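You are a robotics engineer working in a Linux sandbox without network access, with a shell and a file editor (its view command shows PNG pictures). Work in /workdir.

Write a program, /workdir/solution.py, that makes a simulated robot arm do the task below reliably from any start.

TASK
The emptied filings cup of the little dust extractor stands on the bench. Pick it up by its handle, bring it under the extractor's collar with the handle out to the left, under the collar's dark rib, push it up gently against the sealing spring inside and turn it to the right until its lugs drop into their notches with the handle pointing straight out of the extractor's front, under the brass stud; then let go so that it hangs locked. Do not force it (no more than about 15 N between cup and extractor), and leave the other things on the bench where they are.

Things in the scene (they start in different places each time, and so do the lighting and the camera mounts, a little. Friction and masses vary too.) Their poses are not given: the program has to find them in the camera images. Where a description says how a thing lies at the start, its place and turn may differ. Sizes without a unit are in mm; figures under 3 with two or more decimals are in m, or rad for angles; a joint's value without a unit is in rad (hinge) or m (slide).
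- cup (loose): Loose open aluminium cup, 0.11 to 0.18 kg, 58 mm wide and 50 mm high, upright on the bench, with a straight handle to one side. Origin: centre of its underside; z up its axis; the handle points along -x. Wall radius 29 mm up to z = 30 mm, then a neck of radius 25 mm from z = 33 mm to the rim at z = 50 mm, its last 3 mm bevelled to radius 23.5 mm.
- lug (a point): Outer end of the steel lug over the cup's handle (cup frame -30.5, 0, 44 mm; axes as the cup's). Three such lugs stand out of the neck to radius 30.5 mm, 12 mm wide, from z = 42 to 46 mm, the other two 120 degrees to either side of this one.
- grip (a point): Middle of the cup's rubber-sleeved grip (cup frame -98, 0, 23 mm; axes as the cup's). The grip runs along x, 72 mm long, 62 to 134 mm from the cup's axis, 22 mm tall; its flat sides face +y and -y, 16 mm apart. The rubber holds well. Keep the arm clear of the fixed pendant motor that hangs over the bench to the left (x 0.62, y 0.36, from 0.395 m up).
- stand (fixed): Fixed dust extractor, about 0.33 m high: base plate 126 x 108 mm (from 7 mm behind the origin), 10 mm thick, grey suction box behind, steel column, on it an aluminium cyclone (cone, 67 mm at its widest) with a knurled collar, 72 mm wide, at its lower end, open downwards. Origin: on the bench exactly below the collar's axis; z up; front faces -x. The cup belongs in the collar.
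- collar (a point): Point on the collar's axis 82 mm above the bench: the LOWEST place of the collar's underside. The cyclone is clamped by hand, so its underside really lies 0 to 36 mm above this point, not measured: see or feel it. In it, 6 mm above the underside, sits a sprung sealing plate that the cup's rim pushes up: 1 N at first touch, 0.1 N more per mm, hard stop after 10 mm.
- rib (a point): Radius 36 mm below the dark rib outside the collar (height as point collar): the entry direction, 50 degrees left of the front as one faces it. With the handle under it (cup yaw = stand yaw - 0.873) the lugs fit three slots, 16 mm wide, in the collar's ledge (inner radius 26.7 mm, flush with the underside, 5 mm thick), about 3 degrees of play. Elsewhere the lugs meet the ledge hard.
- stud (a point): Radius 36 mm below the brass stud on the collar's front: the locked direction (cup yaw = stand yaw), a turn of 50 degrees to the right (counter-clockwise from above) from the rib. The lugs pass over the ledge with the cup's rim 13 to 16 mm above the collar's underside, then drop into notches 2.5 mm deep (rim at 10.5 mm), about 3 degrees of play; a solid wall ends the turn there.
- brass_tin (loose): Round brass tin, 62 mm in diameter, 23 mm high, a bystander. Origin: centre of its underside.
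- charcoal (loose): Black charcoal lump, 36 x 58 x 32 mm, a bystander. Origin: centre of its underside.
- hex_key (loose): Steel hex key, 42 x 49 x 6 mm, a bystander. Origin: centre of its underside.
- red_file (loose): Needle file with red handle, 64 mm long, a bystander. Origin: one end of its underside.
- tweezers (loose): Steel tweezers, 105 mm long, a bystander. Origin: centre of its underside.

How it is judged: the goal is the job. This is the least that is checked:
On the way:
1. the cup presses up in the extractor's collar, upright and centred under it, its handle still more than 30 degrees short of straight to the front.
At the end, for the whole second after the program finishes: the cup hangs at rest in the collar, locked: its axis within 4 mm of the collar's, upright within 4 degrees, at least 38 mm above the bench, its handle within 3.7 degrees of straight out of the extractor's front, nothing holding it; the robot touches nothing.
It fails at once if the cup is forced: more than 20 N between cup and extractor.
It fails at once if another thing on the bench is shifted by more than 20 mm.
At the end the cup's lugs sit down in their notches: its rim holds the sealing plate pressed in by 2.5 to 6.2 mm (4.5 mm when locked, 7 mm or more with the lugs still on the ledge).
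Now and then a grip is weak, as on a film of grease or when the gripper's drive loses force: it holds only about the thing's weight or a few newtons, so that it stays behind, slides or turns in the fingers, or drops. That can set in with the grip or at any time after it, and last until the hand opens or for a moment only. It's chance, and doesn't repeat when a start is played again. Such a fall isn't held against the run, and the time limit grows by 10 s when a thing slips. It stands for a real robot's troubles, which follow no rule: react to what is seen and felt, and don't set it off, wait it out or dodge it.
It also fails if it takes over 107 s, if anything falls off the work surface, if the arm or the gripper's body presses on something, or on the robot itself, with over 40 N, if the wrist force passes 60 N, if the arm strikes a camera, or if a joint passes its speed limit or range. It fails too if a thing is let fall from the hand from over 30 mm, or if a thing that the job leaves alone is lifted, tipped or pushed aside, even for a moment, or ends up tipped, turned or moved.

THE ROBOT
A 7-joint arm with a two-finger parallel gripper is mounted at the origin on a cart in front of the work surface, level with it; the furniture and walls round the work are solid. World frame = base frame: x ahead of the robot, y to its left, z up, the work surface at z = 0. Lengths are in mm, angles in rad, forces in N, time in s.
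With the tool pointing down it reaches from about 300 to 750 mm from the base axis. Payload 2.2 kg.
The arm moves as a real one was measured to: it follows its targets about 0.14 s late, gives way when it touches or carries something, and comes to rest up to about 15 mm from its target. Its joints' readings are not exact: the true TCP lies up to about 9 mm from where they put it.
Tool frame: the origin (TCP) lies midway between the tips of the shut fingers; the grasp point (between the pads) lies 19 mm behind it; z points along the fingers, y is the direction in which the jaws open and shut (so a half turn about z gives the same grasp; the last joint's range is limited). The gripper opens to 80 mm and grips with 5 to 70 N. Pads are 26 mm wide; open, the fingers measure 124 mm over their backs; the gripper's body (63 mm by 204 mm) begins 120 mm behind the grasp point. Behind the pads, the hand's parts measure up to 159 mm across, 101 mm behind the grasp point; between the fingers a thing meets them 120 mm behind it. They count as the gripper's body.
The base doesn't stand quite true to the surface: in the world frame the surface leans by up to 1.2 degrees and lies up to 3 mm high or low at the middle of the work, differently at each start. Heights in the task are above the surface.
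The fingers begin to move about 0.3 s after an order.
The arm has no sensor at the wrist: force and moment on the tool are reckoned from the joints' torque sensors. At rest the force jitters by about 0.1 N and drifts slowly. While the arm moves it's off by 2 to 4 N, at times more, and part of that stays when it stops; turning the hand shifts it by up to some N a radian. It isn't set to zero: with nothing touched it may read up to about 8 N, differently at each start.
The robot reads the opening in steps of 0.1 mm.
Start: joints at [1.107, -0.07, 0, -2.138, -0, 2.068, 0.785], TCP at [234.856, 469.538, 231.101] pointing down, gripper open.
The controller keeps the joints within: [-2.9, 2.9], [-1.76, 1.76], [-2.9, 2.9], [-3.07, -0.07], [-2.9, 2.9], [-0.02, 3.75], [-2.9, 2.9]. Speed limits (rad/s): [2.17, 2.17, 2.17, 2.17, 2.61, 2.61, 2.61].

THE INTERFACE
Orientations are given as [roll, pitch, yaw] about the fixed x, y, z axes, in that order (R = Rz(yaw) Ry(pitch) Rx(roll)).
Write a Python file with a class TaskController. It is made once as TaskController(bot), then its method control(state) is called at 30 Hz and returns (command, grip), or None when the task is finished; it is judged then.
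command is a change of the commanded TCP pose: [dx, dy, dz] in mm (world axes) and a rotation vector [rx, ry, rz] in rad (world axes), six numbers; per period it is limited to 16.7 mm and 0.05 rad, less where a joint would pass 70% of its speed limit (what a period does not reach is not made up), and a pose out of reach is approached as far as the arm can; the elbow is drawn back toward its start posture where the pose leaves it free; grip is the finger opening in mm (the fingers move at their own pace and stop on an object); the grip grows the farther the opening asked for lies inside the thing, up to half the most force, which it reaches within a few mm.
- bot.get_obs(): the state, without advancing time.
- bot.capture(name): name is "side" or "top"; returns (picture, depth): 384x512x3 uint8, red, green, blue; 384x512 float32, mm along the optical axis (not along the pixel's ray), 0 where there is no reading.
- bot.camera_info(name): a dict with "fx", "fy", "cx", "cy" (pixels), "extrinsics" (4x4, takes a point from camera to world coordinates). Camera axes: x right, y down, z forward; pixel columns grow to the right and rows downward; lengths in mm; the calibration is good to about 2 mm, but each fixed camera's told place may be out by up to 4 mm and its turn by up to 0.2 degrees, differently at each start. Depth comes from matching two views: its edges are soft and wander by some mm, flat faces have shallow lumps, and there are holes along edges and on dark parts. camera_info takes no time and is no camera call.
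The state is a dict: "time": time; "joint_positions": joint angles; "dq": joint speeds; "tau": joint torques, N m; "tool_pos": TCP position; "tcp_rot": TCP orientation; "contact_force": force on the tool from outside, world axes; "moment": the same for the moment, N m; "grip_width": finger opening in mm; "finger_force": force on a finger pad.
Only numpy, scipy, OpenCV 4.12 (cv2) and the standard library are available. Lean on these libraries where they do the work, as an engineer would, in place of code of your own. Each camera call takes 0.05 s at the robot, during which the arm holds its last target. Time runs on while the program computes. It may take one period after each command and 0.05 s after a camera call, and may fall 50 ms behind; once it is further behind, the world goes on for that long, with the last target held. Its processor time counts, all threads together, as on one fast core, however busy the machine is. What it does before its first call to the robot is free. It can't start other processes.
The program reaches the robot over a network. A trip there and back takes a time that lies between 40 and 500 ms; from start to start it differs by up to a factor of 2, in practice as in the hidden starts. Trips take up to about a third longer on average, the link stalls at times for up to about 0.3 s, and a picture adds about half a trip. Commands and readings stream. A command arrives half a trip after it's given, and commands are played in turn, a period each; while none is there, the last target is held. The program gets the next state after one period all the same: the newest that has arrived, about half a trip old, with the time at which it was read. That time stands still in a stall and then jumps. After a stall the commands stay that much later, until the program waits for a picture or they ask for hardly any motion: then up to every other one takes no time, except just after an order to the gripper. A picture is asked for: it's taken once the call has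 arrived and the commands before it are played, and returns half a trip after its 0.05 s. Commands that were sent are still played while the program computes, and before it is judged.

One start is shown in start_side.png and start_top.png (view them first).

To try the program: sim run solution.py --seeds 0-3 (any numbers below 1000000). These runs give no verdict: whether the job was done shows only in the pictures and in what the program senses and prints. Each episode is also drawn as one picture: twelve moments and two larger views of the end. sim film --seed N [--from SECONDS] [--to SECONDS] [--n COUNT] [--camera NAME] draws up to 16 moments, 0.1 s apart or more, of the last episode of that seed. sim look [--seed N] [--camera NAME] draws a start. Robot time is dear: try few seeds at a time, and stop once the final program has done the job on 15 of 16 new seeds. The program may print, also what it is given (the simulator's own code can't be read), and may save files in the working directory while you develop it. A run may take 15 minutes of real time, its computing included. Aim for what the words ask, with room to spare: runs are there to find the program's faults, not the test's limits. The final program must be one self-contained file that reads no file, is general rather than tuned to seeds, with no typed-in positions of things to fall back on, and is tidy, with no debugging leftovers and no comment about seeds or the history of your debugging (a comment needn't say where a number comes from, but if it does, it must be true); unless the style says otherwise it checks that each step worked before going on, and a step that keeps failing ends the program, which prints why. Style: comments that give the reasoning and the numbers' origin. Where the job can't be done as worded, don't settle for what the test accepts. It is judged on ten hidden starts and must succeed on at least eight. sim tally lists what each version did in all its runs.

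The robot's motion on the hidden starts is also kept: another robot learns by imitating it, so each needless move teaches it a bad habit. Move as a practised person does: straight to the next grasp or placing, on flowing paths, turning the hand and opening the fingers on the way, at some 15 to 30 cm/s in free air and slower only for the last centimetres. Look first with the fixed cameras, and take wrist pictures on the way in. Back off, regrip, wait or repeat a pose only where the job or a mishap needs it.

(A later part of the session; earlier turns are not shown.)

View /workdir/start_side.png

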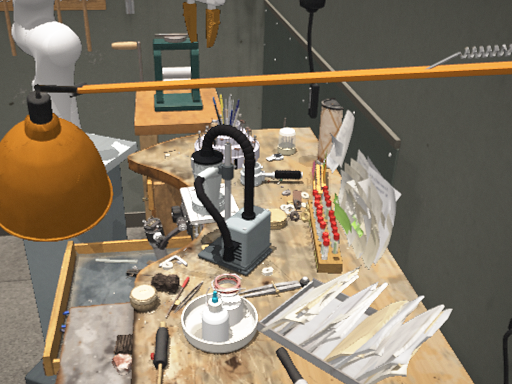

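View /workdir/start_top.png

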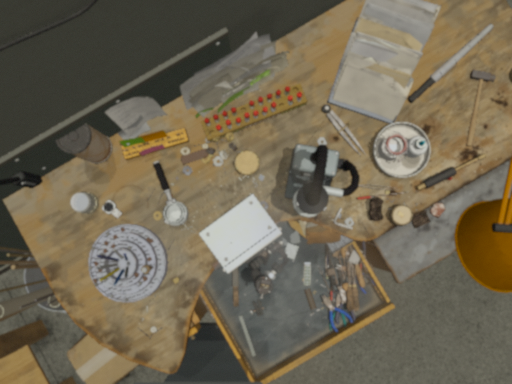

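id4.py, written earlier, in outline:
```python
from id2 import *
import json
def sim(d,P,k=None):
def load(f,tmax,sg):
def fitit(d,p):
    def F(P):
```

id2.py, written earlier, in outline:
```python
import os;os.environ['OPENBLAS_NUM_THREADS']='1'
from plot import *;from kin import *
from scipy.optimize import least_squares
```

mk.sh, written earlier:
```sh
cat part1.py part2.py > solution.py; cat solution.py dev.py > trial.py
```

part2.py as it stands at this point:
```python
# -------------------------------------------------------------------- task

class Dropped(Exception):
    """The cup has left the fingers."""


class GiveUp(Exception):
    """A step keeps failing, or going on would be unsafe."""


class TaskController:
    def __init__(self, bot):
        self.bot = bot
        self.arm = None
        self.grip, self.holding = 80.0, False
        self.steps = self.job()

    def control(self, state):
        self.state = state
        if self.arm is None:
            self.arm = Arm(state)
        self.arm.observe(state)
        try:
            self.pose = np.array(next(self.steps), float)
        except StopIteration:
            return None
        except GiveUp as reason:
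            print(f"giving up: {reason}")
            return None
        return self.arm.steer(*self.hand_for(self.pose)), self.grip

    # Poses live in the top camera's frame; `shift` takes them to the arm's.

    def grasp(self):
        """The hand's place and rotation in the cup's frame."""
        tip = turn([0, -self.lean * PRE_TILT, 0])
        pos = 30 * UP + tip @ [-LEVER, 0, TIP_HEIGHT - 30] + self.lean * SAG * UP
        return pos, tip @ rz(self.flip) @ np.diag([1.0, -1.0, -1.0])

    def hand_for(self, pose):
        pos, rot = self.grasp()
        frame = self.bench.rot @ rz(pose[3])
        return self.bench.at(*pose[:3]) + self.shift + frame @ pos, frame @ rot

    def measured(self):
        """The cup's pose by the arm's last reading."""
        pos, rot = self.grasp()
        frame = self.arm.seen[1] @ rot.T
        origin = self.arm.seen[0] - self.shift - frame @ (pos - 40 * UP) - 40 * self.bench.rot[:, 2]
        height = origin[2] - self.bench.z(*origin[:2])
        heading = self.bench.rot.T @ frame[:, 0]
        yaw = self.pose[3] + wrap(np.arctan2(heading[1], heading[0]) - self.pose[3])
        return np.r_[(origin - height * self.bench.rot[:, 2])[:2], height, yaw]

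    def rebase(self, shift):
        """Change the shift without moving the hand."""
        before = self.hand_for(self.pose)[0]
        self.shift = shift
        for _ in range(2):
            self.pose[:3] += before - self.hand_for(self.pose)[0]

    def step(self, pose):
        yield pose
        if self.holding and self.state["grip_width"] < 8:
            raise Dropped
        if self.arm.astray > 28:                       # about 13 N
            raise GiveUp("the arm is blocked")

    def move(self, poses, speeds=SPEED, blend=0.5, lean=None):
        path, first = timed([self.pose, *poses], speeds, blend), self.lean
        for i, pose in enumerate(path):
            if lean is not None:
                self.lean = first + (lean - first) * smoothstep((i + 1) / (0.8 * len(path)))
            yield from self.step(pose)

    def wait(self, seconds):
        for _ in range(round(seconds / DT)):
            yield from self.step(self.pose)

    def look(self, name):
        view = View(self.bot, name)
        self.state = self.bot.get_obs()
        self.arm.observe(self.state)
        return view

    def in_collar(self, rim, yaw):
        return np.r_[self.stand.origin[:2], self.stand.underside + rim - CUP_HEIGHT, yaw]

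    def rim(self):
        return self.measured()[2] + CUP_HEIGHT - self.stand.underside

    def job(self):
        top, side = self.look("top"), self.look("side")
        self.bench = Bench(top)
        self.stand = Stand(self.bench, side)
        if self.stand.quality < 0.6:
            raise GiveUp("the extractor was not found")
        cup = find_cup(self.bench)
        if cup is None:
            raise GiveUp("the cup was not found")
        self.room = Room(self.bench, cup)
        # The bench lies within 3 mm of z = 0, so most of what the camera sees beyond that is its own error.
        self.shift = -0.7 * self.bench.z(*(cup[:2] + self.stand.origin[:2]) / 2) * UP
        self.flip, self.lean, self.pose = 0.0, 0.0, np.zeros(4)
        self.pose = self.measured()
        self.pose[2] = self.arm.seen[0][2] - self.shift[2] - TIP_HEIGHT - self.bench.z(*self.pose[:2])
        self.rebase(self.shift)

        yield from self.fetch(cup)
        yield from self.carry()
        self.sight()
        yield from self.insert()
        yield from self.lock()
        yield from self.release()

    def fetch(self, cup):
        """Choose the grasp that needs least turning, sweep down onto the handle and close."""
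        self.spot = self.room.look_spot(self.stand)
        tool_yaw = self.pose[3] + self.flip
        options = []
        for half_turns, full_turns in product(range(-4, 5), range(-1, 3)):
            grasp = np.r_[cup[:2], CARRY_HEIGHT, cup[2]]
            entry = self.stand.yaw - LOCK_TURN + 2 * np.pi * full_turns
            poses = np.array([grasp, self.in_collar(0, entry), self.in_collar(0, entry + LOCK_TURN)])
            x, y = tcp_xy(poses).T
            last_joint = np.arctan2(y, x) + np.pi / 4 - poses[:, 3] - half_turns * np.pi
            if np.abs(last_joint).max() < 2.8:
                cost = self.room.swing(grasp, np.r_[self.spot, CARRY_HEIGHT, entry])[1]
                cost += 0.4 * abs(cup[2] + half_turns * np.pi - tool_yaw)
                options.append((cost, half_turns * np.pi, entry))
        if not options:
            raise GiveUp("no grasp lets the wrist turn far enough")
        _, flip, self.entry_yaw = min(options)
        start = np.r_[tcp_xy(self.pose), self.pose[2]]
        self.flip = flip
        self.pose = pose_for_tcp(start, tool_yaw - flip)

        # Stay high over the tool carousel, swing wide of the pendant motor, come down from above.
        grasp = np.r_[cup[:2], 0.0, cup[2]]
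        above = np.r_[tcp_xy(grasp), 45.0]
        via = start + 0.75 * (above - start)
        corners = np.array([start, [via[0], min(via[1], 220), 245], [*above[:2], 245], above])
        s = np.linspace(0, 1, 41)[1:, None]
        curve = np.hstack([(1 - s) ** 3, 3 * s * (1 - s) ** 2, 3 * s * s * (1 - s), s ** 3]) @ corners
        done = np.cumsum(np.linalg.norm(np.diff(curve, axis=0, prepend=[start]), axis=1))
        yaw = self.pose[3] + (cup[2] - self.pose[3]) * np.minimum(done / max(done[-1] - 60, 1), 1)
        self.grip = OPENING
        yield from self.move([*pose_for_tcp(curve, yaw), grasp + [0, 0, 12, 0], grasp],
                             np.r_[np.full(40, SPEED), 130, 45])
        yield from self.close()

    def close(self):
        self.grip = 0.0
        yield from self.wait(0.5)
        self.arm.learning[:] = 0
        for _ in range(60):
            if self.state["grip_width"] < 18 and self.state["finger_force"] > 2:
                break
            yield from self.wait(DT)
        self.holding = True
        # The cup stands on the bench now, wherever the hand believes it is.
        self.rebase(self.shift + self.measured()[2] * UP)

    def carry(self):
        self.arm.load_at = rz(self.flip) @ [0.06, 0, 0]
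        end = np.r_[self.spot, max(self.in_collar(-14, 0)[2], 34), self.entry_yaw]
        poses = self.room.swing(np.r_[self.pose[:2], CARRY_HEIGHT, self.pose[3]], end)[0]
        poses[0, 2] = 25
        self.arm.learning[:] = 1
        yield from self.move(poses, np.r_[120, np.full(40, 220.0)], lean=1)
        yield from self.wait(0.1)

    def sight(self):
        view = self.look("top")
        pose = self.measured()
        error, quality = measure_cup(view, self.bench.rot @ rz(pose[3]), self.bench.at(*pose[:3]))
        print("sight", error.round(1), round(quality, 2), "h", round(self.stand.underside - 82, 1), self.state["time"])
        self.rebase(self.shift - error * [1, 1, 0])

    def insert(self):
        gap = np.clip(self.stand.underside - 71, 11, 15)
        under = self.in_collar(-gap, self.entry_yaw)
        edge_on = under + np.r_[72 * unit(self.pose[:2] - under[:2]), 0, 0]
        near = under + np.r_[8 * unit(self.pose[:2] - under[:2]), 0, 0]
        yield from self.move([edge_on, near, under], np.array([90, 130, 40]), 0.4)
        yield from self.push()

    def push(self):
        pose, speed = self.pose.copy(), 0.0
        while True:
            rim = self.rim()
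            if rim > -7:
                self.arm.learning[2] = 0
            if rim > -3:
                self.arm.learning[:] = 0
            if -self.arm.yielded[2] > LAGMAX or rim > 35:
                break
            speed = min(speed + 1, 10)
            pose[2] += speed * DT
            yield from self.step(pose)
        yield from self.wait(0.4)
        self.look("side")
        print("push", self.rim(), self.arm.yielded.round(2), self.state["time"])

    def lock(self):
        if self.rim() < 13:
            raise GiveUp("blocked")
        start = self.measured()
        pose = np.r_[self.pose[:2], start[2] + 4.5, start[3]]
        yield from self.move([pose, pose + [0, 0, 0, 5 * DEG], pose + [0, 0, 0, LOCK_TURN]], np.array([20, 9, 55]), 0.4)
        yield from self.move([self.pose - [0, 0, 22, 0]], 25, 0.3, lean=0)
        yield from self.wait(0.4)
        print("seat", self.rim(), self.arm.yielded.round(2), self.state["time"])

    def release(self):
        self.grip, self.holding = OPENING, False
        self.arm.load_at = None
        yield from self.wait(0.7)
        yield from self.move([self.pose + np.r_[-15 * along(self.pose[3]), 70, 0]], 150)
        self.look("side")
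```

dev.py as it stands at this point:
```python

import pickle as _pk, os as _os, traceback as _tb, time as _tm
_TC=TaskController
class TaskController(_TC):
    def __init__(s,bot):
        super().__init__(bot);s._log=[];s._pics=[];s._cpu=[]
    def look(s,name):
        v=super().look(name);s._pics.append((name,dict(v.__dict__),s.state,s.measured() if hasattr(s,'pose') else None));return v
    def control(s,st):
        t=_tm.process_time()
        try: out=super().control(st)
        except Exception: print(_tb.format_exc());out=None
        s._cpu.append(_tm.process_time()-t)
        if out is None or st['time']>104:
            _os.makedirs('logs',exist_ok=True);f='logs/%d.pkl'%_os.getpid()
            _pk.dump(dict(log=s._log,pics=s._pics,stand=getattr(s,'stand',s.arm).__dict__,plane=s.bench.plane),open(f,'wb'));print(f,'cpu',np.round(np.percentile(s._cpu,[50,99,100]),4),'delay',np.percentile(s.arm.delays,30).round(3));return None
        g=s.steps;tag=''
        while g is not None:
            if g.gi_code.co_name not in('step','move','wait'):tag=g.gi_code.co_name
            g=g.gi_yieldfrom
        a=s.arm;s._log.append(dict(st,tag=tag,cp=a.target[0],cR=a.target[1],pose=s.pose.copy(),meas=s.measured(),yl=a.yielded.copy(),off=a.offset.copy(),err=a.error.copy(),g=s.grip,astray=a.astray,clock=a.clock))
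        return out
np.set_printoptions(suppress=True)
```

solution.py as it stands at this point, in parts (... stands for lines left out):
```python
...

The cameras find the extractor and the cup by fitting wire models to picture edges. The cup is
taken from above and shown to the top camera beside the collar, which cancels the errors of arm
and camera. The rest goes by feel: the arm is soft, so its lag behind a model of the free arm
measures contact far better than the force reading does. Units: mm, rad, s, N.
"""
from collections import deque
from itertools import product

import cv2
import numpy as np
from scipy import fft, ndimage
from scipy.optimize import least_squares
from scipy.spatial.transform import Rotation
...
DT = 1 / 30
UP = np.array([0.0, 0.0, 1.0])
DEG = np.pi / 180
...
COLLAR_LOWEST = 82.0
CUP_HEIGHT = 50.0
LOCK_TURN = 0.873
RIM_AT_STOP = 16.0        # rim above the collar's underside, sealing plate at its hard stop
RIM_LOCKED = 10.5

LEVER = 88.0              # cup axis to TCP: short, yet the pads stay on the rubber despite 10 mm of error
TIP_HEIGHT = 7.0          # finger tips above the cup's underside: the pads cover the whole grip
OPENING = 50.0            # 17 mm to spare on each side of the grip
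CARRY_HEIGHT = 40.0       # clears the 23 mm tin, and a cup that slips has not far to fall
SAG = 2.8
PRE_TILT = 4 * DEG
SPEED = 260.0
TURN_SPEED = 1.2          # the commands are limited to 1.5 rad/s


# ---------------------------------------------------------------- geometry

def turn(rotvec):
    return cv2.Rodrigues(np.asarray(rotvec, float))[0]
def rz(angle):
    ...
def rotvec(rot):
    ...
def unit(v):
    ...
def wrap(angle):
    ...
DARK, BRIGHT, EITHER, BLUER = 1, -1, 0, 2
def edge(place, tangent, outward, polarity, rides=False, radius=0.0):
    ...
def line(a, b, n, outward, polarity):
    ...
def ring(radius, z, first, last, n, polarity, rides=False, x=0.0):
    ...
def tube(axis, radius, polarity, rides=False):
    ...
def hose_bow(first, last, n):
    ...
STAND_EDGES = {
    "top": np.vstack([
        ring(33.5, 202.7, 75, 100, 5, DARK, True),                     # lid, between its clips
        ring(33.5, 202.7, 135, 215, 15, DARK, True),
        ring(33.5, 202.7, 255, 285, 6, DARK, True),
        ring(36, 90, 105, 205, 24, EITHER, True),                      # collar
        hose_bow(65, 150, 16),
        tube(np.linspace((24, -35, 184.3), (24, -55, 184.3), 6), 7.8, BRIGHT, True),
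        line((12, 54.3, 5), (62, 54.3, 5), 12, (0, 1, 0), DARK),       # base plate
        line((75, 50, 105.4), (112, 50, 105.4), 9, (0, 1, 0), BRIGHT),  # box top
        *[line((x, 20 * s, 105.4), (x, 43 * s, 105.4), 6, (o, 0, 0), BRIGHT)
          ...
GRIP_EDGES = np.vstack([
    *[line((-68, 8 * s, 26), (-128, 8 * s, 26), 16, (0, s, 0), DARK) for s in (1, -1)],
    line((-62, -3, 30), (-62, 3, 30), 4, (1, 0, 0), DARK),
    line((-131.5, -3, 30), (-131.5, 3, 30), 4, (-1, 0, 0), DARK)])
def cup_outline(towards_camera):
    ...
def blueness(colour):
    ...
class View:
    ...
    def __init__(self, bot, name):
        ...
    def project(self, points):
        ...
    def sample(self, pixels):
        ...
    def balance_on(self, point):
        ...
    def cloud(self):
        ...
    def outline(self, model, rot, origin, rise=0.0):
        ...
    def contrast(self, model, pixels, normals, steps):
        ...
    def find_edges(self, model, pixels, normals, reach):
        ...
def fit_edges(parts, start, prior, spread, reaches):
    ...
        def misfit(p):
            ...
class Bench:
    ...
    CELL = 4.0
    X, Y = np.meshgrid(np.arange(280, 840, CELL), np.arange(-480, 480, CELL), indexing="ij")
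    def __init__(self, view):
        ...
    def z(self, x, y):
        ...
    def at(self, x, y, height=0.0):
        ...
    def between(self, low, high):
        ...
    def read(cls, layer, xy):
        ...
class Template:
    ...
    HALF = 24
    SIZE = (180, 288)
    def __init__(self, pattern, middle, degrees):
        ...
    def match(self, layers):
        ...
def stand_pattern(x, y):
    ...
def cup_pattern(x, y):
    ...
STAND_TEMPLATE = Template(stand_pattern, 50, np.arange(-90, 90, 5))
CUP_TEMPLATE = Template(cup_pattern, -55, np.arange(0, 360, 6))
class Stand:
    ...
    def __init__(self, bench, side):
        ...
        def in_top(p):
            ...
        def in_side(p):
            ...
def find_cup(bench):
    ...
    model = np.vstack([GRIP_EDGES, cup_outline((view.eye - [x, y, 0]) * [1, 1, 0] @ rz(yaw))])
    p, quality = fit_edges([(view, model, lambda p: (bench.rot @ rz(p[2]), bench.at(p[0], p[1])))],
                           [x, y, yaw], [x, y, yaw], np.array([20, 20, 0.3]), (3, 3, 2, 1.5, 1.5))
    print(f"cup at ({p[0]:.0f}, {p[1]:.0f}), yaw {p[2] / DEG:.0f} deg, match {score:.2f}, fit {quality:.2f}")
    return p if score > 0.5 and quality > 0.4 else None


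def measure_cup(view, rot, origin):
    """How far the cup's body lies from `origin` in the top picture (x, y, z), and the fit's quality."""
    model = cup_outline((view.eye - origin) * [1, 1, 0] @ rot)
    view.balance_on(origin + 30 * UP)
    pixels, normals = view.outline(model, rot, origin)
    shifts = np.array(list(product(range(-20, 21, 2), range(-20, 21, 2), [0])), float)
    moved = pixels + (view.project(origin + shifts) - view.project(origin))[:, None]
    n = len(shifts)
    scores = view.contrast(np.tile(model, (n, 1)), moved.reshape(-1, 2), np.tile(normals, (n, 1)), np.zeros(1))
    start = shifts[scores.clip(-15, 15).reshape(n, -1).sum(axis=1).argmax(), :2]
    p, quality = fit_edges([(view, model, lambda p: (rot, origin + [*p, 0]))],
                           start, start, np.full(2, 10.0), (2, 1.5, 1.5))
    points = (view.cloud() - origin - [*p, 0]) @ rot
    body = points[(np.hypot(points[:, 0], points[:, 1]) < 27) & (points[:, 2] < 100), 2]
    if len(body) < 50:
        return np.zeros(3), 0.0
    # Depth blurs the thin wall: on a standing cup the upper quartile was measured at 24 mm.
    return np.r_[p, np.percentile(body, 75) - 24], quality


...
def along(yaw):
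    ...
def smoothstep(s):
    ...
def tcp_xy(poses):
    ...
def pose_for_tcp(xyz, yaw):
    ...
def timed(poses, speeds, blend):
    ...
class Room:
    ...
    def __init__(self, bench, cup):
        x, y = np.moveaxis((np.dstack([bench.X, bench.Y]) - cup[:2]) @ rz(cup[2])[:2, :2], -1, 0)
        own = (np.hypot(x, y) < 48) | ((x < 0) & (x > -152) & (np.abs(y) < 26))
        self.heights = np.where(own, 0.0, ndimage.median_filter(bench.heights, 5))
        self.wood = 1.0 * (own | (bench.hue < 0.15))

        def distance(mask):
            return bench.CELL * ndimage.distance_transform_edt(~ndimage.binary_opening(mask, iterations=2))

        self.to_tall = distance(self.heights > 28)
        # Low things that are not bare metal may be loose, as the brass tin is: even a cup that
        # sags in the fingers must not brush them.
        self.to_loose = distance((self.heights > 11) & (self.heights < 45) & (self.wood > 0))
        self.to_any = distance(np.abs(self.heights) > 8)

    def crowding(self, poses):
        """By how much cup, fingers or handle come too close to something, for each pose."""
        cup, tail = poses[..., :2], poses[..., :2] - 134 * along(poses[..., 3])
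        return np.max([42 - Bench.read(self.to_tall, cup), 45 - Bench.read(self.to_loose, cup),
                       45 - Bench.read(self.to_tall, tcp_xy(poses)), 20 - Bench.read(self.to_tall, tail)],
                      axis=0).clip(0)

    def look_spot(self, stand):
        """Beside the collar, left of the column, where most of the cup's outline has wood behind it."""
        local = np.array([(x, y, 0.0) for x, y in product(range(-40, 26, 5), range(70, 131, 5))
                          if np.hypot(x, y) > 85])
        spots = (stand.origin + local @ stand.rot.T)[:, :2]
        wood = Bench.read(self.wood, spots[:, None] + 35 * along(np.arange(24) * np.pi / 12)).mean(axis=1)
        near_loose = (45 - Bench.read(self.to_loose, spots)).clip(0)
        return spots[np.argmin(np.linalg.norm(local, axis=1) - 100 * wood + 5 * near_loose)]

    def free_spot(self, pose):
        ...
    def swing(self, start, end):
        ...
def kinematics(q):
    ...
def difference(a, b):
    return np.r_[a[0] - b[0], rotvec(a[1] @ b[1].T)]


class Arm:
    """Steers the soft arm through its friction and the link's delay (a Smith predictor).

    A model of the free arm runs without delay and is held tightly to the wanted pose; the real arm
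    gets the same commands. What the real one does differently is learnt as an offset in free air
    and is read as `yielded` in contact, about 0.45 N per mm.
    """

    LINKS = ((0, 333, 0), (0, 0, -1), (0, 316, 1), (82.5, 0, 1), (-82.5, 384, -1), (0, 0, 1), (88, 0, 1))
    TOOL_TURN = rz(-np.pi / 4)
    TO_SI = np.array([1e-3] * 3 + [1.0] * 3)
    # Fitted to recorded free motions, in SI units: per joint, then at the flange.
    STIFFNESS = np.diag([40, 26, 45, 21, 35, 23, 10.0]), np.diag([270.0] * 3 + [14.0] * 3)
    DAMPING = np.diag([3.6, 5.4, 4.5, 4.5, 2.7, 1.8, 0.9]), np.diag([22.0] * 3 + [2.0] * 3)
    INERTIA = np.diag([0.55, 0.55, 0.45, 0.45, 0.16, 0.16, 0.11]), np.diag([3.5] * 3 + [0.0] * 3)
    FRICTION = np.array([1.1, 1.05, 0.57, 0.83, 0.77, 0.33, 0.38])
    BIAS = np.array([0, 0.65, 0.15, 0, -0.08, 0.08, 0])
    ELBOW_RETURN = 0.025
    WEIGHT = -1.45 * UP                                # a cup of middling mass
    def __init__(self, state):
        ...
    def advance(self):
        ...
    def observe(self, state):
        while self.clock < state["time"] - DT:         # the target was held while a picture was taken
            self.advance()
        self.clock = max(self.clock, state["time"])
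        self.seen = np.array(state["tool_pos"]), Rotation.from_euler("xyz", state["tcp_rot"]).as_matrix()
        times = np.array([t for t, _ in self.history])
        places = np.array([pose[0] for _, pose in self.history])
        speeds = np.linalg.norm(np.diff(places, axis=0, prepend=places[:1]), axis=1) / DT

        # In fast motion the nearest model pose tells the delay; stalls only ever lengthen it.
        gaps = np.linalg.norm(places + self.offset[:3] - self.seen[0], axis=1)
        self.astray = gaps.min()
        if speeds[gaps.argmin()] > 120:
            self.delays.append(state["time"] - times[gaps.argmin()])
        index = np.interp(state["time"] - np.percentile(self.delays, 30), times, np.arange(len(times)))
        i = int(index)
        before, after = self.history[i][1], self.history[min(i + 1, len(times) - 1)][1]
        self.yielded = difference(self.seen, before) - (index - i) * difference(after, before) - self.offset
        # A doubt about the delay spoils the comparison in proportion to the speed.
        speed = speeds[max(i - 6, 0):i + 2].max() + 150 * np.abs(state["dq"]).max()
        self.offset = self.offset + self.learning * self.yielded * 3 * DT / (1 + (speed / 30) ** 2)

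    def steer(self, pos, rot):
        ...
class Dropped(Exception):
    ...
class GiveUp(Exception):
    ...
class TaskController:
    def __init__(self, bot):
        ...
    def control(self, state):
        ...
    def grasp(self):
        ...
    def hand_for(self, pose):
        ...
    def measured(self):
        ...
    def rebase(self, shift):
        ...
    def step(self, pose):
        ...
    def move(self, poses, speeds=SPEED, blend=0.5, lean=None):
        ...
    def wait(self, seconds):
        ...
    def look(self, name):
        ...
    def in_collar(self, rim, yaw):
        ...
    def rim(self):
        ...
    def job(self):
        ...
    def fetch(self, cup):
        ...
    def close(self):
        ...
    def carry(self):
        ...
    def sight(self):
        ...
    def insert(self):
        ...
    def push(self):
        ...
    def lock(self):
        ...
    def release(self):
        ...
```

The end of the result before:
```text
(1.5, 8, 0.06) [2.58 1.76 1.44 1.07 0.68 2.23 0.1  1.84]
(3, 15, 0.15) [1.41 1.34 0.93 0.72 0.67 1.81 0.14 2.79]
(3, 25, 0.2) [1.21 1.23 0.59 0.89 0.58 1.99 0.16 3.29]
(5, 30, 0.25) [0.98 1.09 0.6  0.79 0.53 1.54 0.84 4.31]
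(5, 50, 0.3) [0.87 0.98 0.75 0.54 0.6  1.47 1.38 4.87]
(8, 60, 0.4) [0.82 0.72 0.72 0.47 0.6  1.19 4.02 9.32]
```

```bash
cd /workdir; cat > id5.py <<'E'
from id4 import *
import id2
def one(f):
    o=pickle.load(open('logs/%s.pkl'%f,'rb'));S_=o['stand'];L=o['log']
    tm=[l['time'] for l in L if l['tag']=='push' and l['meas'][2]+50-S_['underside']>-7][0]
    # idle periods during pictures
    N=[L[0]]
    for l in L[1:]:
        for _ in range(int(round((l['clock']-N[-1]['clock'])*30))-1 if l['tag']!=N[-1]['tag'] or N[-2]['tag']!=l['tag'] else 0) if len(N)>2 else []: N.append(dict(N[-1]))
        N.append(l)
    pickle.dump(dict(log=N),open('/tmp/%s.pkl'%f,'wb'))
    d=load('/tmp/%s.pkl'%f,tm,1 if (fk(L[-1]['joint_positions'])[1]@[.7071,-.7071,0])@np.r_[np.cos(L[-1]['meas'][3]),np.sin(L[-1]['meas'][3]),0]>0 else -1)
    d['w']=d['w']*(np.r_[1,np.diff(d['t'])]>0)
    p,x=fitit(d,p0);return np.r_[np.exp(p[:19]),p[20:27],p[27:30],np.exp(p[30:]),np.sqrt(((x*d['w'][:,None])**2).mean(0))[:3]]
from multiprocessing import Pool
R=np.array(Pool(4).map(one,sys.argv[1:]));np.set_printoptions(linewidth=200)
for n,sl in(('Kq Kx',slice(0,9)),('f',slice(9,16)),('D',slice(16,19)),('bias',slice(19,26)),('W dl k M rms',slice(26,None))):print(n);print(R[:,sl]);print('  med',np.median(R[:,sl],0))
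E
python3 id5.py 1722 1724 1727 1730 1755 1758 1632
```

```text
Kq Kx
[[ 37.87  27.17  51.41  24.9   33.55  25.33  10.07 273.04  12.24]
 [ 34.43  27.22  51.68  21.34  32.86  26.68  10.4  222.84  11.39]
 [ 36.95  23.73  52.4   24.52  34.36  24.    10.71 221.43  10.97]
 [ 38.19  24.52  53.21  25.26  32.88  26.35   9.89 289.04  11.3 ]
 [ 37.29  24.44  50.31  25.48  34.21  23.44  10.   220.49  10.87]
 [ 44.    25.58  46.18  28.54  35.26  24.33  10.19 223.54   8.69]
 [ 38.6   25.43  51.59  24.39  34.26  24.74   9.96 271.47  13.32]]
  med [ 37.87  25.43  51.59  24.9   34.21  24.74  10.07 223.54  11.3 ]
f
[[0.78 0.71 0.44 0.8  0.77 0.41 0.33]
 [0.89 0.8  0.72 0.82 0.74 0.43 0.35]
 [1.31 0.79 0.41 0.69 0.68 0.39 0.3 ]
 [0.55 0.78 0.26 0.92 0.6  0.39 0.3 ]
 [0.91 0.85 0.5  0.96 0.71 0.4  0.3 ]
 [0.52 0.49 0.84 0.67 0.6  0.49 0.3 ]
 [0.69 0.86 0.43 0.82 0.71 0.4  0.35]]
  med [0.78 0.79 0.44 0.82 0.71 0.4  0.3 ]
D
[[1.12 0.73 1.05]
 [1.28 0.7  1.21]
 [1.05 0.57 1.19]
 [1.36 0.71 1.07]
 [1.06 0.53 1.1 ]
 [1.56 0.67 1.36]
 [0.96 0.66 0.99]]
  med [1.12 0.67 1.1 ]
bias
[[ 0.05  0.3   0.07 -0.01 -0.02  0.09  0.02]
 [ 0.06  0.36  0.06 -0.09 -0.04  0.08  0.03]
 [ 0.12  0.51  0.15  0.12  0.05  0.17  0.06]
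 [ 0.02  0.4  -0.06 -0.01 -0.12  0.08  0.01]
 [ 0.07  0.46  0.11  0.01  0.09  0.15  0.  ]
 [ 0.01  0.2   0.02  0.18 -0.1   0.02 -0.02]
 [ 0.04  0.44  0.07 -0.01 -0.04  0.11  0.04]]
  med [ 0.05  0.4   0.07 -0.01 -0.04  0.09  0.02]
W dl k M rms
[[1.51 1.59 0.62 1.39 1.19 0.47 0.52 0.76]
 [1.52 2.23 0.61 1.12 2.12 1.47 2.24 1.27]
 [1.49 2.53 0.81 1.17 1.39 0.54 0.66 0.94]
 [1.52 3.38 0.71 0.91 1.27 1.18 2.17 0.97]
 [1.52 2.55 0.78 0.95 1.49 0.65 1.18 0.81]
 [1.5  3.24 0.62 0.78 1.34 1.51 2.17 1.17]
 [1.51 1.77 0.75 1.22 0.89 0.49 0.49 0.86]]
  med [1.51 2.53 0.71 1.12 1.34 0.65 1.18 0.94]
```

```bash
cd /workdir; python3 - <<'E'
s=open('part1.py').read()
a=s.index("    STIFFNESS =");b=s.index("    WEIGHT =")
s=s[:a]+'''    STIFFNESS = np.diag([38, 25.5, 51, 25, 34, 25, 10]), np.diag([245.0] * 3 + [11.5] * 3)
    DAMPING = np.diag([4.5, 6.7, 5.6, 5.6, 3.4, 2.2, 1.1]), np.diag([25.0] * 3 + [2.2] * 3)
    INERTIA = np.diag([0.67, 0.67, 0.54, 0.54, 0.2, 0.2, 0.13]), np.diag([3.4] * 3 + [0.0] * 3)
    FRICTION = np.array([0.8, 0.82, 0.46, 0.82, 0.71, 0.4, 0.32])
    BIAS = np.array([0.05, 0.42, 0.07, 0, -0.04, 0.09, 0.02])
    ELBOW_RETURN = 0.027
    GAINS = 4.0, 28.0, 0.17                            # P, I, D: as stiff as the model allows without chatter
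'''+s[b:]
s=s.replace("0.45 N per mm","0.6 N per mm")
s=s.replace("index = np.interp(state[\"time\"] - np.percentile(self.delays, 30), times","self.delay = np.percentile(self.delays, 30)\n        index = np.interp(state[\"time\"] - self.delay, times")
s=s.replace('''SAG = 2.8
PRE_TILT = 4 * DEG
''','''# The pads twist elastically, by some 20 degrees per N m as measured against the hard stop. Tipping
# the cup's far side up beforehand leaves it level under its weight and the sealing spring.
PRE_TILT = 4 * DEG
SAG = 2.8                 # of the cup's body under its weight alone
VIEW_POINT = np.array([470.0, 220.0, 245.0])   # a hand here hides nothing of the work from the top camera
''')
s=s.replace('''def measure_cup(''','''def hanging_yaw(bench, stand):
    """Yaw of a cup that hangs in the collar, from its grip in the top picture, or None."""
    view, origin = bench.view, stand.origin + stand.rot[:, 2] * (stand.underside + RIM_LOCKED - CUP_HEIGHT)

    def pose(p):
        return stand.rot @ rz(p[0] - stand.yaw), origin

    yaws = stand.yaw + np.arange(-56, 7) * DEG
    scores = [view.contrast(GRIP_EDGES, *view.outline(GRIP_EDGES, *pose([a])), np.zeros(1)).clip(-20, 20).mean()
              for a in yaws]
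    start = [yaws[np.argmax(scores)]]
    p, quality = fit_edges([(view, GRIP_EDGES, pose)], start, start, np.array([0.1]), (2, 1.5))
    points = (bench.points - [*origin[:2], 0]) @ rz(p[0])
    grip = points[(np.abs(points[:, 0] + 98) < 30) & (np.abs(points[:, 1]) < 6), 2]
    # A hanging grip's top is 5.5 mm below the underside, one on the bench at least 48 mm.
    high = len(grip) > 10 and np.percentile(grip, 80) > stand.underside - 30
    return p[0] if high and quality > 0.4 else None


def measure_cup(''')
s=s.replace('''        self.to_any =''','''        self.to_any =''')
s=s.replace('''    def look_spot(''','''    def floor(self, pose):
        """Height of what lies under a cup and the fingers beside its grip, such as a base plate."""
        around = 16 * along(np.arange(8) * np.pi / 4)
        heights = Bench.read(self.heights, np.vstack([pose[:2] + around, tcp_xy(pose) + around]))
        heights = heights[(heights > 7) & (heights < 30)]
        return np.median(heights) if len(heights) > 2 else 0.0

    def look_spot(''')
open('part1.py','w').write(s)

s=open('part2.py').read()
s=s.replace('''class Dropped(''','''class Slipped(Exception):
    """The cup is still in the fingers, but not as it was taken."""


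class Dropped(''')
s=s.replace("self.grip, self.holding = 80.0, False\n        self.steps","self.grip, self.holding, self.firm = 80.0, False, False\n        self.steps")
a=s.index("    def step(self")
s=s[:a]+'''    def in_collar(self, rim, yaw):
        return np.r_[self.stand.origin[:2], self.stand.underside + rim - CUP_HEIGHT, yaw]

    def rim(self):
        return self.measured()[2] + CUP_HEIGHT - self.stand.underside

    def lag(self):
        """How far a contact holds the hand down."""
        return -self.arm.yielded[2]

    # Moves.

    def step(self, pose):
        yield pose
        if self.holding and self.state["grip_width"] < 8:
            raise Dropped("the fingers are empty")
        if self.firm and self.state["finger_force"] < 15:
            raise Slipped("the grip lost its force")
        if self.arm.astray > 24:                       # about 14 N
            self.pose = self.measured()
            self.arm.wanted = self.hand_for(self.pose)
            yield from [self.pose] * 20
            raise Slipped("the cup caught on something") if self.holding else GiveUp("the hand is blocked")

    def move(self, poses, speeds=SPEED, blend=0.5, lean=None, until=lambda: False):
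        """Flow through the poses; `lean` fades the pre-tilt in (1) or out (0). True if not stopped early."""
        path, first = timed([self.pose, *poses], speeds, blend), self.lean
        for i, pose in enumerate(path):
            if lean is not None:
                self.lean = first + (lean - first) * smoothstep((i + 1) / (0.8 * len(path)))
            yield from self.step(pose)
            if until():
                return False
        return True

    def wait(self, seconds, until=lambda: False):
        for _ in range(round(seconds / DT)):
            if until():
                return True
            yield from self.step(self.pose)
        return False

    def catch_up(self):
        """Wait until the readings show the effect of the last command."""
        then = self.arm.clock + self.arm.delay + 0.05
        yield from self.wait(1.5, lambda: self.state["time"] >= then)

    def come_to_rest(self):
        yield from self.wait(0.6, lambda: np.abs(self.arm.dq).max() < 0.015 and np.abs(self.arm.error[:3]).max() < 1.5)

    def look(self, name):
        view = View(self.bot, name)
        self.state = self.bot.get_obs()
        self.arm.observe(self.state)
        return view

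    # The job.

    def job(self):
        top, side = self.look("top"), self.look("side")
        self.bench = Bench(top)
        self.stand = Stand(self.bench, side)
        if self.stand.quality < 0.6:
            raise GiveUp("the extractor was not found")
        cup = find_cup(self.bench)
        if cup is None:
            raise GiveUp("the cup was not found")
        self.room = Room(self.bench, cup)
        self.spot = self.room.look_spot(self.stand)
        # The rim passes this far under the collar; less where the base plate leaves little room.
        self.gap = np.clip(self.stand.underside - 70, 12, 16)
        # The bench lies within 3 mm of z = 0, so most of what the camera sees beyond that is its own error.
        self.shift = -0.7 * self.bench.z(*(cup[:2] + self.stand.origin[:2]) / 2) * UP
        self.flip, self.lean, self.pose = 0.0, 0.0, np.zeros(4)
        self.pose = self.measured()

        attempt = chain(self.fetch(np.insert(cup, 2, 0.0)), self.mount())
        for _ in range(6):
            try:
                yield from attempt
                print("the cup hangs locked")
                return
            except Slipped as mishap:
                print(f"{self.state['time']:.1f} s: {mishap}; setting the cup down to take it anew")
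                attempt = chain(self.regrip(), self.mount())
            except Dropped as mishap:
                print(f"{self.state['time']:.1f} s: {mishap}; looking for the cup")
                attempt = self.recover()
        raise GiveUp("too many mishaps")

    def mount(self):
        yield from self.carry()
        self.sight()
        yield from self.insert()
        yield from self.lock(self.entry_yaw + LOCK_TURN + 0.5 * (self.measured()[3] - self.entry_yaw))
        yield from self.release()

    def choose_grasp(self, cup):
        """Half turns of the hand and the cup's entry yaw that suit the last joint with least travel."""
        options = []
        for full_turns in range(-2, 3):
            entry = self.stand.yaw - LOCK_TURN + 2 * np.pi * full_turns
            poses = np.array([cup, self.in_collar(0, entry), self.in_collar(0, entry + LOCK_TURN)])
            x, y = tcp_xy(poses).T
            # With the tool down, joint 7 = bearing of the hand + pi / 4 - tool yaw.
            flips = [f for f in np.pi * np.arange(-5, 6)
                     if np.abs(np.arctan2(y, x) + np.pi / 4 - poses[:, 3] - f).max() < 2.8]
            if flips:
                cost = self.room.swing(cup, np.r_[self.spot, CARRY_HEIGHT, entry])[1]
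                options += [(cost + 0.4 * abs(cup[3] + f - self.pose[3] - self.flip), f, entry) for f in flips]
        if not options:
            raise GiveUp("no grasp lets the wrist turn far enough")
        return min(options)[1:]

    def fetch(self, cup):
        """Sweep down onto the grip, turning and narrowing the hand on the way, and close."""
        flip, self.entry_yaw = self.choose_grasp(cup)
        start = np.r_[tcp_xy(self.pose), self.pose[2]]
        self.pose = pose_for_tcp(start, self.pose[3] + self.flip - flip)
        self.flip = flip
        self.rebase(self.shift, keep=self.arm.wanted[0])
        start = np.r_[tcp_xy(self.pose), self.pose[2]]

        # Stay high over the bench's clutter, swing wide of the pendant motor, come down from above.
        above = np.r_[tcp_xy(cup), cup[2] + 45]
        via = start + 0.75 * (above - start)
        corners = np.array([start, [via[0], min(via[1], 220), 245], [*above[:2], 245], above])
        s = np.linspace(0, 1, 41)[1:, None]
        curve = np.hstack([(1 - s) ** 3, 3 * s * (1 - s) ** 2, 3 * s * s * (1 - s), s ** 3]) @ corners
        done = np.cumsum(np.linalg.norm(np.diff(curve, axis=0, prepend=[start]), axis=1))
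        yaw = self.pose[3] + (cup[3] - self.pose[3]) * np.minimum(done / max(done[-1] - 90, 1), 1)
        self.grip = OPENING
        self.arm.learning[:] = 1
        yield from self.move([*pose_for_tcp(curve, yaw), cup + [0, 0, 10, 0], cup], np.r_[np.full(40, SPEED), 140, 50])
        yield from self.close()

    def close(self):
        height = self.pose[2]
        for _ in range(3):
            self.grip = 0.0
            yield from self.wait(0.4)
            self.arm.learning[:] = 0
            if (yield from self.wait(1.5, lambda: self.state["finger_force"] > 25 and self.state["grip_width"] < 18)):
                break
            print("the grip is not firm; closing again")
            yield from self.open()
        else:
            raise Dropped("the fingers do not get hold of the grip")
        self.holding = self.firm = True
        self.arm.load_at = rz(self.flip) @ [0.06, 0, 0]
        # The cup rests on its support now, wherever the hand believes it is.
        self.rebase(self.shift + (self.measured()[2] - height) * UP)

    def open(self):
        self.grip, self.holding, self.firm, self.arm.load_at = OPENING, False, False, None
        if not (yield from self.wait(3, lambda: self.state["grip_width"] > 28)):
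            raise GiveUp("the fingers do not open")

    def carry(self):
        end = np.r_[self.spot, max(self.in_collar(-self.gap, 0)[2], 34), self.entry_yaw]
        poses = self.room.swing(np.r_[self.pose[:2], CARRY_HEIGHT, self.pose[3]], end)[0]
        poses[0, 2] = 25
        self.arm.learning[:] = 1
        yield from self.move(poses, np.r_[120, np.full(40, 220.0)], blend=0.6, lean=1)
        yield from self.come_to_rest()

    def see_cup(self):
        """Where the top camera sees the cup against where the hand's reading puts it, or None."""
        view = self.look("top")
        pose = self.measured()
        error, quality = measure_cup(view, self.bench.rot @ rz(pose[3]), self.bench.at(*pose[:3]))
        print(f"cup seen {np.round(error, 1)} mm from its expected place, fit {quality:.2f}")
        # Depth is good to about 3 mm here; 11 mm low means the cup has turned in the fingers.
        return error if quality > 0.4 and error[2] > -11 else None

    def sight(self):
        error = self.see_cup()
        if error is None:
            raise Slipped("the cup does not hang level")
        self.rebase(self.shift - error * [1, 1, 0])

    def insert(self):
        under = self.in_collar(-self.gap, self.entry_yaw)
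        outward = np.r_[unit(self.pose[:2] - under[:2]), 0, 0]
        yield from self.move([under + 72 * outward, under + 6 * outward, under], np.array([90, 140, 35]), 0.4)
        self.touched = None
        for _ in range(3):
            if (yield from self.push()):
                return
            yield from self.search()
        raise Slipped("the lugs do not pass the slots")

    def push(self):
        """Rise until something firm stops the cup. True if that is the sealing plate's hard stop."""
        # About 3 mm of commands are on their way when the stop is felt, whatever the link's delay.
        top_speed, speed, limit = min(13, 3.2 / self.arm.delay), 0.0, 5.2
        while True:
            rim = self.rim()
            if rim > -8:                               # the collar may be touched from here on
                self.arm.learning[:] = 0
            if self.lag() < 1.2 or self.touched is None:
                self.touched = rim
            if rim > RIM_AT_STOP + 12:
                raise Slipped("the hand rises without meeting the stop")
            if self.lag() > limit:
                # The spring gives 4 mm of lag at most; a stall of the link mimics more, but only briefly.
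                yield from self.catch_up()
                if self.lag() > 6:
                    break
                speed, limit = 0.0, max(5.2, self.lag() + 0.6)
            speed = min(speed + 1.5, top_speed)
            yield from self.step(self.pose + [0, 0, speed * DT, 0])
        # The ledge stops the rim at 4 mm and at once, the hard stop at 16 mm after 10 mm of spring
        # and some flex. The height is only known to about 4 mm, so both signs count.
        rim, travel = self.rim(), min(self.rim() - self.touched, 15)
        print(f"stopped with the rim at {rim:.1f} mm, {travel:.1f} mm after the first touch")
        return (rim - 10.5) + 0.6 * (travel - 9.5) > 0

    def search(self):
        """Under light pressure, rock the cup in a growing rosette and a slow twist until it rises."""
        centre, level = self.pose.copy(), self.measured()[2]
        centre[2] = level + 6
        # The bevel has nudged the hand towards the opening, so that is the first direction to try.
        nudge = self.arm.yielded[:2]
        centre[:2] += nudge.clip(-2, 2)
        heading, before = np.arctan2(nudge[1], nudge[0]), self.pose.copy()
        for t in np.arange(1, 390) * DT:
            now = self.measured()
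            if now[2] > level + 5:
                self.touched = self.rim() - 3
                yield from self.move([np.r_[(now[:2] + centre[:2]) / 2, self.pose[2], now[3]]], 25, 0.15)
                return
            centre[:2] += 0.5 * DT * self.arm.yielded[:2]     # drift away from the walls of the opening
            centre[2] = max(centre[2], now[2] + 6)
            rock = min(3 + 0.5 * t, 7) * np.sin(2 * np.pi * t / 1.5) * along(heading + 0.9 * t)
            twist = min(1.5 + 0.4 * t, 4) * DEG * np.sin(2 * np.pi * t / 6)
            yield from self.step(before + smoothstep(t / 0.3) * (centre + [*rock, 0, twist] - before))
        raise Slipped("the cup finds no way into the collar")

    def lock(self, yaw):
        """Turn along the hard stop, then let the lugs down into their notches."""
        width = self.state["grip_width"]
        start = np.r_[self.pose[:2], self.measured()[2] + 5, self.pose[3]]
        end = np.r_[start[:3], yaw]

        def jammed():
            # A lug that meets a wall prises the jaws apart before the force reading shows it.
            return self.state["grip_width"] > width + 0.7

        # The first degrees go slowly, while a lug that is too low would still meet its slot's wall.
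        edge_of_slot, near_end = min(start[3] + 6 * DEG, yaw), max(yaw - 4 * DEG, min(start[3] + 6 * DEG, yaw))
        self.firm = False
        if not (yield from self.move([start, [*start[:3], edge_of_slot], [*start[:3], near_end], end],
                                     np.array([20, 12, 65, 20]), 0.35, until=jammed)):
            stopped = self.measured()[3]
            if stopped < yaw - 5 * DEG:
                yield from self.move([start], 60, 0.15)
                raise Slipped("the cup jams in the turn")
            yield from self.move([[*start[:3], stopped - 2 * DEG]], 60, 0.15)

        # 5 mm of preload, 5.5 mm down to the seat, and as much again to feel that the lugs carry the cup.
        yield from self.move([self.pose - [0, 0, 20, 0]], 30, 0.3, lean=0)
        yield from self.catch_up()
        print(f"lowered: rim at {self.rim():.1f} mm, hand held up by {-self.lag():.1f} mm")
        if -self.lag() < 2.5:
            raise Slipped("the collar does not carry the cup")

    def release(self):
        yield from self.open()
        yield from self.move([self.pose + np.r_[-15 * along(self.pose[3]), 75, 0]], 180, 0.4)
        if not seen_locked(self.look("side"), self.stand):
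            raise Dropped("the side camera does not show the handle under the stud")

    # After a mishap.

    def regrip(self):
        """Stand the cup on free bench, which levels it, and close on it afresh."""
        self.firm = False
        if np.linalg.norm(self.pose[:2] - self.stand.origin[:2]) < 80:
            low = self.in_collar(-self.gap, 0)[2]
            yield from self.move([[*self.pose[:2], low, self.pose[3]]], 40, 0.3)
            yield from self.move([[*self.spot, low, self.entry_yaw]], 120)
        here = self.pose.copy()
        place = np.r_[self.room.free_spot(here), 0.0, here[3]]
        path = []
        if np.linalg.norm(place[:2] - here[:2]) > 6:
            high = max(here[2], min(here[2] + 15, CARRY_HEIGHT + 15), 25)
            path = list(self.room.swing(np.r_[here[:2], high, here[3]], place + [0, 0, high, 0])[0])
        self.arm.learning[:] = 0
        yield from self.move([*path, place], np.r_[np.full(len(path), 160.0), 50], lean=0)
        yield from self.open()
        yield from self.come_to_rest()
        error = self.see_cup()
        if error is None:
            raise Dropped("the cup does not stand between the fingers")
        slid = error[:2] @ along(place[3])
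        if abs(slid) > 5:
            yield from self.move([place + np.r_[slid * along(place[3]), 0, 0]], 60, 0.3)
        yield from self.close()

    def recover(self):
        """Take the hand out of the picture, find the cup and go on from where it is."""
        yield from self.open()
        self.arm.learning[:] = 1
        # Straight up clears the handle and the cyclone; the gripper then passes over the clutter.
        away = np.r_[-20 * along(self.pose[3]), 0, 0]
        raised = np.r_[self.pose[:2], 225, self.pose[3]] + away
        yield from self.move([raised, pose_for_tcp(VIEW_POINT, self.pose[3])], blend=0.7, lean=0)
        bench = Bench(self.look("top"))
        yaw = hanging_yaw(bench, self.stand)
        if yaw is not None:
            print(f"the cup hangs {(self.stand.yaw - yaw) / DEG:.1f} deg short of the front")
            if abs(yaw - self.stand.yaw) < 3 * DEG:
                return
            yield from self.fetch(self.in_collar(RIM_AT_STOP - 3, yaw))
            yield from self.move([self.pose + [0, 0, 2, 0]], 5, 0.3, lean=1)
            self.touched = None
            yield from self.push()
            yield from self.lock(self.entry_yaw + LOCK_TURN)
            yield from self.release()
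            return
        cup = find_cup(bench)
        if cup is None:
            raise GiveUp("the cup is lost or does not stand upright")
        cup = np.insert(cup, 2, 0.0)
        cup[2] = self.room.floor(cup)
        yield from self.fetch(cup)
        if cup[2] > 0 or np.linalg.norm(cup[:2] - self.stand.origin[:2]) < 80:
            yield from self.regrip()
        yield from self.mount()
'''
s=s.replace('''    def rebase(self, shift):
        """Change the shift without moving the hand."""
        before = self.hand_for(self.pose)[0]
        self.shift = shift
        for _ in range(2):
            self.pose[:3] += before - self.hand_for(self.pose)[0]
''','''    def rebase(self, shift):
        """Change the shift, and restate the present pose so that the hand stays where it is."""
        self.shift = shift
        for _ in range(3):
            self.pose[:3] += self.arm.wanted[0] - self.hand_for(self.pose)[0]
''').replace("self.rebase(self.shift, keep=self.arm.wanted[0])","self.rebase(self.shift)").replace('''        start = np.r_[tcp_xy(self.pose), self.pose[2]]
        self.pose = pose_for_tcp(start, self.pose[3] + self.flip - flip)
        self.flip = flip
''','''        self.pose[3] += self.flip - flip
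        self.flip = flip
''')
open('part2.py','w').write(s)
E
sed -i 's/from itertools import product/from itertools import chain, product/' part1.py
sed -i "s/not in('step','move','wait')/not in('step','move','wait','catch_up','come_to_rest')/; s/g=s.steps;tag=''/g=s._top;tag=''/; s/while g is not None:/while hasattr(g,'gi_code'):/" dev.py
python3 - <<'E'
s=open('/workdir/dev.py').read()
a=s.index("        g=s._top");b=s.index("        a=s.arm;")
s=s[:a]+"        tag=s._tag\n"+s[b:]
s=s.replace("    def look(","""    def step(s,pose):
        f=_sys._getframe(1)
        while f.f_code.co_name in('step','move','wait','catch_up','come_to_rest'):f=f.f_back
        s._tag=f.f_code.co_name
        yield from super().step(pose)
    def look(""").replace("import pickle as _pk,","import sys as _sys, pickle as _pk,")
open('/workdir/dev.py','w').write(s)
E
cat > calib.py <<'E'
def seen_locked(v,s): return True
_T2=TaskController
class TaskController(_T2):
    def lock(s,yaw):
        c=s.pose.copy();c[2]=s.measured()[2]+4.5;M=[]
        for i in range(135):
            t=i/30;yield from s.step(c+[*(min(t*12,6)*along(t*2*np.pi/2)),0,0]);M.append(s.measured()[:2]-s.stand.origin[:2])
        M=np.array(M[35:]);A=np.c_[2*M,np.ones(len(M))];k=np.linalg.lstsq(A,(M**2).sum(1),rcond=None)[0]
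        print('CENTRE',k[:2].round(2),'r',np.sqrt(k[2]+k[:2]@k[:2]).round(2),'cmd',(c[:2]-s.stand.origin[:2]).round(1),'spot',(s.spot-s.stand.origin[:2]).round(),'yaw',np.degrees(s.measured()[3]-s.entry_yaw).round(1),'stand',s.stand.origin.round(),round(np.degrees(s.stand.yaw)))
        s.log_yaw=0
        yield from s.move([c+[*(k[:2]+s.stand.origin[:2]-c[:2]),0,0]],20,.2)
        yield from super().lock(yaw)
E
sh mk.sh; cat calib.py >> trial.py; sim run trial.py --seeds 3,5,8,9,10,11
```

```text
seed 3: ran (25.91 s, 0.41 s of it while the program computed)
  peaks (forces smoothed over 0.04 s; joint_speed as a share of its limit): {'wrist_N': 6.34, 'joint_speed': 0.49}
  printed:
    cup at (598, 128), yaw 83 deg, match 0.86, fit 1.00
    cup seen [-3.4  1.2 -1.9] mm from its expected place, fit 0.91
    stopped with the rim at 15.3 mm, 15.0 mm after the first touch
    CENTRE [-2.13 -1.22] r 1.83 cmd [ 0. -0.] spot [16. 84.] yaw -0.3 stand [ 619. -246.   -1.] -14
    lowered: rim at 8.1 mm, hand held up by 6.9 mm
    the cup hangs locked
    logs/1944.pkl cpu [0.0009 0.008  0.4986] delay 0.1
seed 5: ran (27.37 s, 0.34 s of it while the program computed)
  peaks (forces smoothed over 0.04 s; joint_speed as a share of its limit): {'wrist_N': 6.91, 'joint_speed': 0.55}
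  printed:
    cup at (549, 46), yaw 114 deg, match 0.83, fit 0.99
    cup seen [-4.9 10.  -3.8] mm from its expected place, fit 0.98
    stopped with the rim at 18.2 mm, 15.0 mm after the first touch
    CENTRE [-0.96 -0.84] r 1.67 cmd [ 0. -0.] spot [20. 99.] yaw -0.2 stand [ 616. -201.   -1.] -20
    lowered: rim at 10.3 mm, hand held up by 5.8 mm
    the cup hangs locked
    logs/1946.pkl cpu [0.0007 0.004  0.513 ] delay 0.2
seed 8: ran (105.68 s, 0.94 s of it while the program computed)
  peaks (forces smoothed over 0.04 s; joint_speed as a share of its limit): {'wrist_N': 6.34, 'joint_speed': 0.47}
  printed:
    cup at (609, 136), yaw 75 deg, match 0.82, fit 0.98
    5.7 s: the grip lost its force; setting the cup down to take it anew
    cup seen [0. 0. 0.] mm from its expected place, fit 0.00
    8.4 s: the cup does not stand between the fingers; looking for the cup
    cup at (607, 137), yaw 74 deg, match 0.82, fit 0.98
    cup seen [-5.5  1.9 -3.5] mm from its expected place, fit 0.66
    stopped with the rim at 0.6 mm, 3.6 mm after the first touch
    35.0 s: the cup finds no way into the collar; setting the cup down to take it anew
    cup seen [ 2.7  3.3 -6. ] mm from its expected place, fit 0.95
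    cup seen [ 2.   0.  -2.9] mm from its expected place, fit 0.68
    stopped with the rim at 0.4 mm, 3.8 mm after the first touch
    60.1 s: the cup finds no way into the collar; setting the cup down to take it anew
    cup seen [ 2.8  3.3 -2.8] mm from its expected place, fit 0.95
    cup seen [ 0.1  0.  -4.2] mm from its expected place, fit 0.64
    stopped with the rim at 1.1 mm, 4.8 mm after the first touch
    85.3 s: the cup finds no way into the collar; setting the cup down to take it anew
    cup seen [ 4.2  2.2 -3.4] mm from its expected place, fit 1.00
    cup seen [12.9 -0.1 -4.4] mm from its expected place, fit 0.55
    stopped with the rim at 0.6 mm, 4.5 mm after the first touch
    logs/1949.pkl cpu [0.0014 0.0104 0.6099] delay 0.2
seed 9: ran (26.45 s, 0.57 s of it while the program computed)
  peaks (forces smoothed over 0.04 s; joint_speed as a share of its limit): {'wrist_N': 6.62, 'joint_speed': 0.43}
  printed:
    cup at (642, 163), yaw 70 deg, match 0.84, fit 0.94
    cup seen [-2.6 14.8 -1. ] mm from its expected place, fit 0.68
    stopped with the rim at 18.3 mm, 14.9 mm after the first touch
    CENTRE [-2.52 -0.97] r 1.93 cmd [ 0. -0.] spot [25. 82.] yaw -0.4 stand [ 581. -258.   -0.] -10
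    lowered: rim at 10.2 mm, hand held up by 7.1 mm
    the cup hangs locked
    logs/1947.pkl cpu [0.0006 0.004  0.8281] delay 0.133
seed 10: ran (25.82 s, 0.26 s of it while the program computed)
  peaks (forces smoothed over 0.04 s; joint_speed as a share of its limit): {'wrist_N': 7.08, 'joint_speed': 0.42}
  printed:
    cup at (633, 44), yaw 259 deg, match 0.79, fit 1.00
    cup seen [ 2.1  3.4 -4.4] mm from its expected place, fit 0.93
    stopped with the rim at 19.3 mm, 15.0 mm after the first touch
    CENTRE [-0.53  2.28] r 1.89 cmd [ 0. -0.] spot [46. 73.] yaw -0.1 stand [ 563. -251.    5.] -23
    lowered: rim at 9.1 mm, hand held up by 5.0 mm
    the cup hangs locked
    logs/1980.pkl cpu [0.0011 0.0042 0.3777] delay 0.292
seed 11: ran (26.58 s, 0.37 s of it while the program computed)
  peaks (forces smoothed over 0.04 s; joint_speed as a share of its limit): {'wrist_N': 6.77, 'joint_speed': 0.5}
  printed:
    cup at (579, 78), yaw 89 deg, match 0.78, fit 0.99
    cup seen [-10.3   6.   -4.6] mm from its expected place, fit 0.66
    stopped with the rim at 17.7 mm, 15.0 mm after the first touch
    CENTRE [-1.97 -0.83] r 1.79 cmd [0. 0.] spot [22. 83.] yaw -0.2 stand [ 573. -241.   -6.] -25
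    lowered: rim at 9.6 mm, hand held up by 5.5 mm
    the cup hangs locked
    logs/1983.pkl cpu [0.0014 0.0052 0.399 ] delay 0.137
seed 3 drawn, picture: /workdir/pics/film_35_3.png
seed 5 drawn, picture: /workdir/pics/film_35_5.png
seed 8 drawn, picture: /workdir/pics/film_35_8.png
seed 9 drawn, picture: /workdir/pics/film_35_9.png
seed 10 drawn, picture: /workdir/pics/film_35_10.png
seed 11 drawn, picture: /workdir/pics/film_35_11.png
6 run
```

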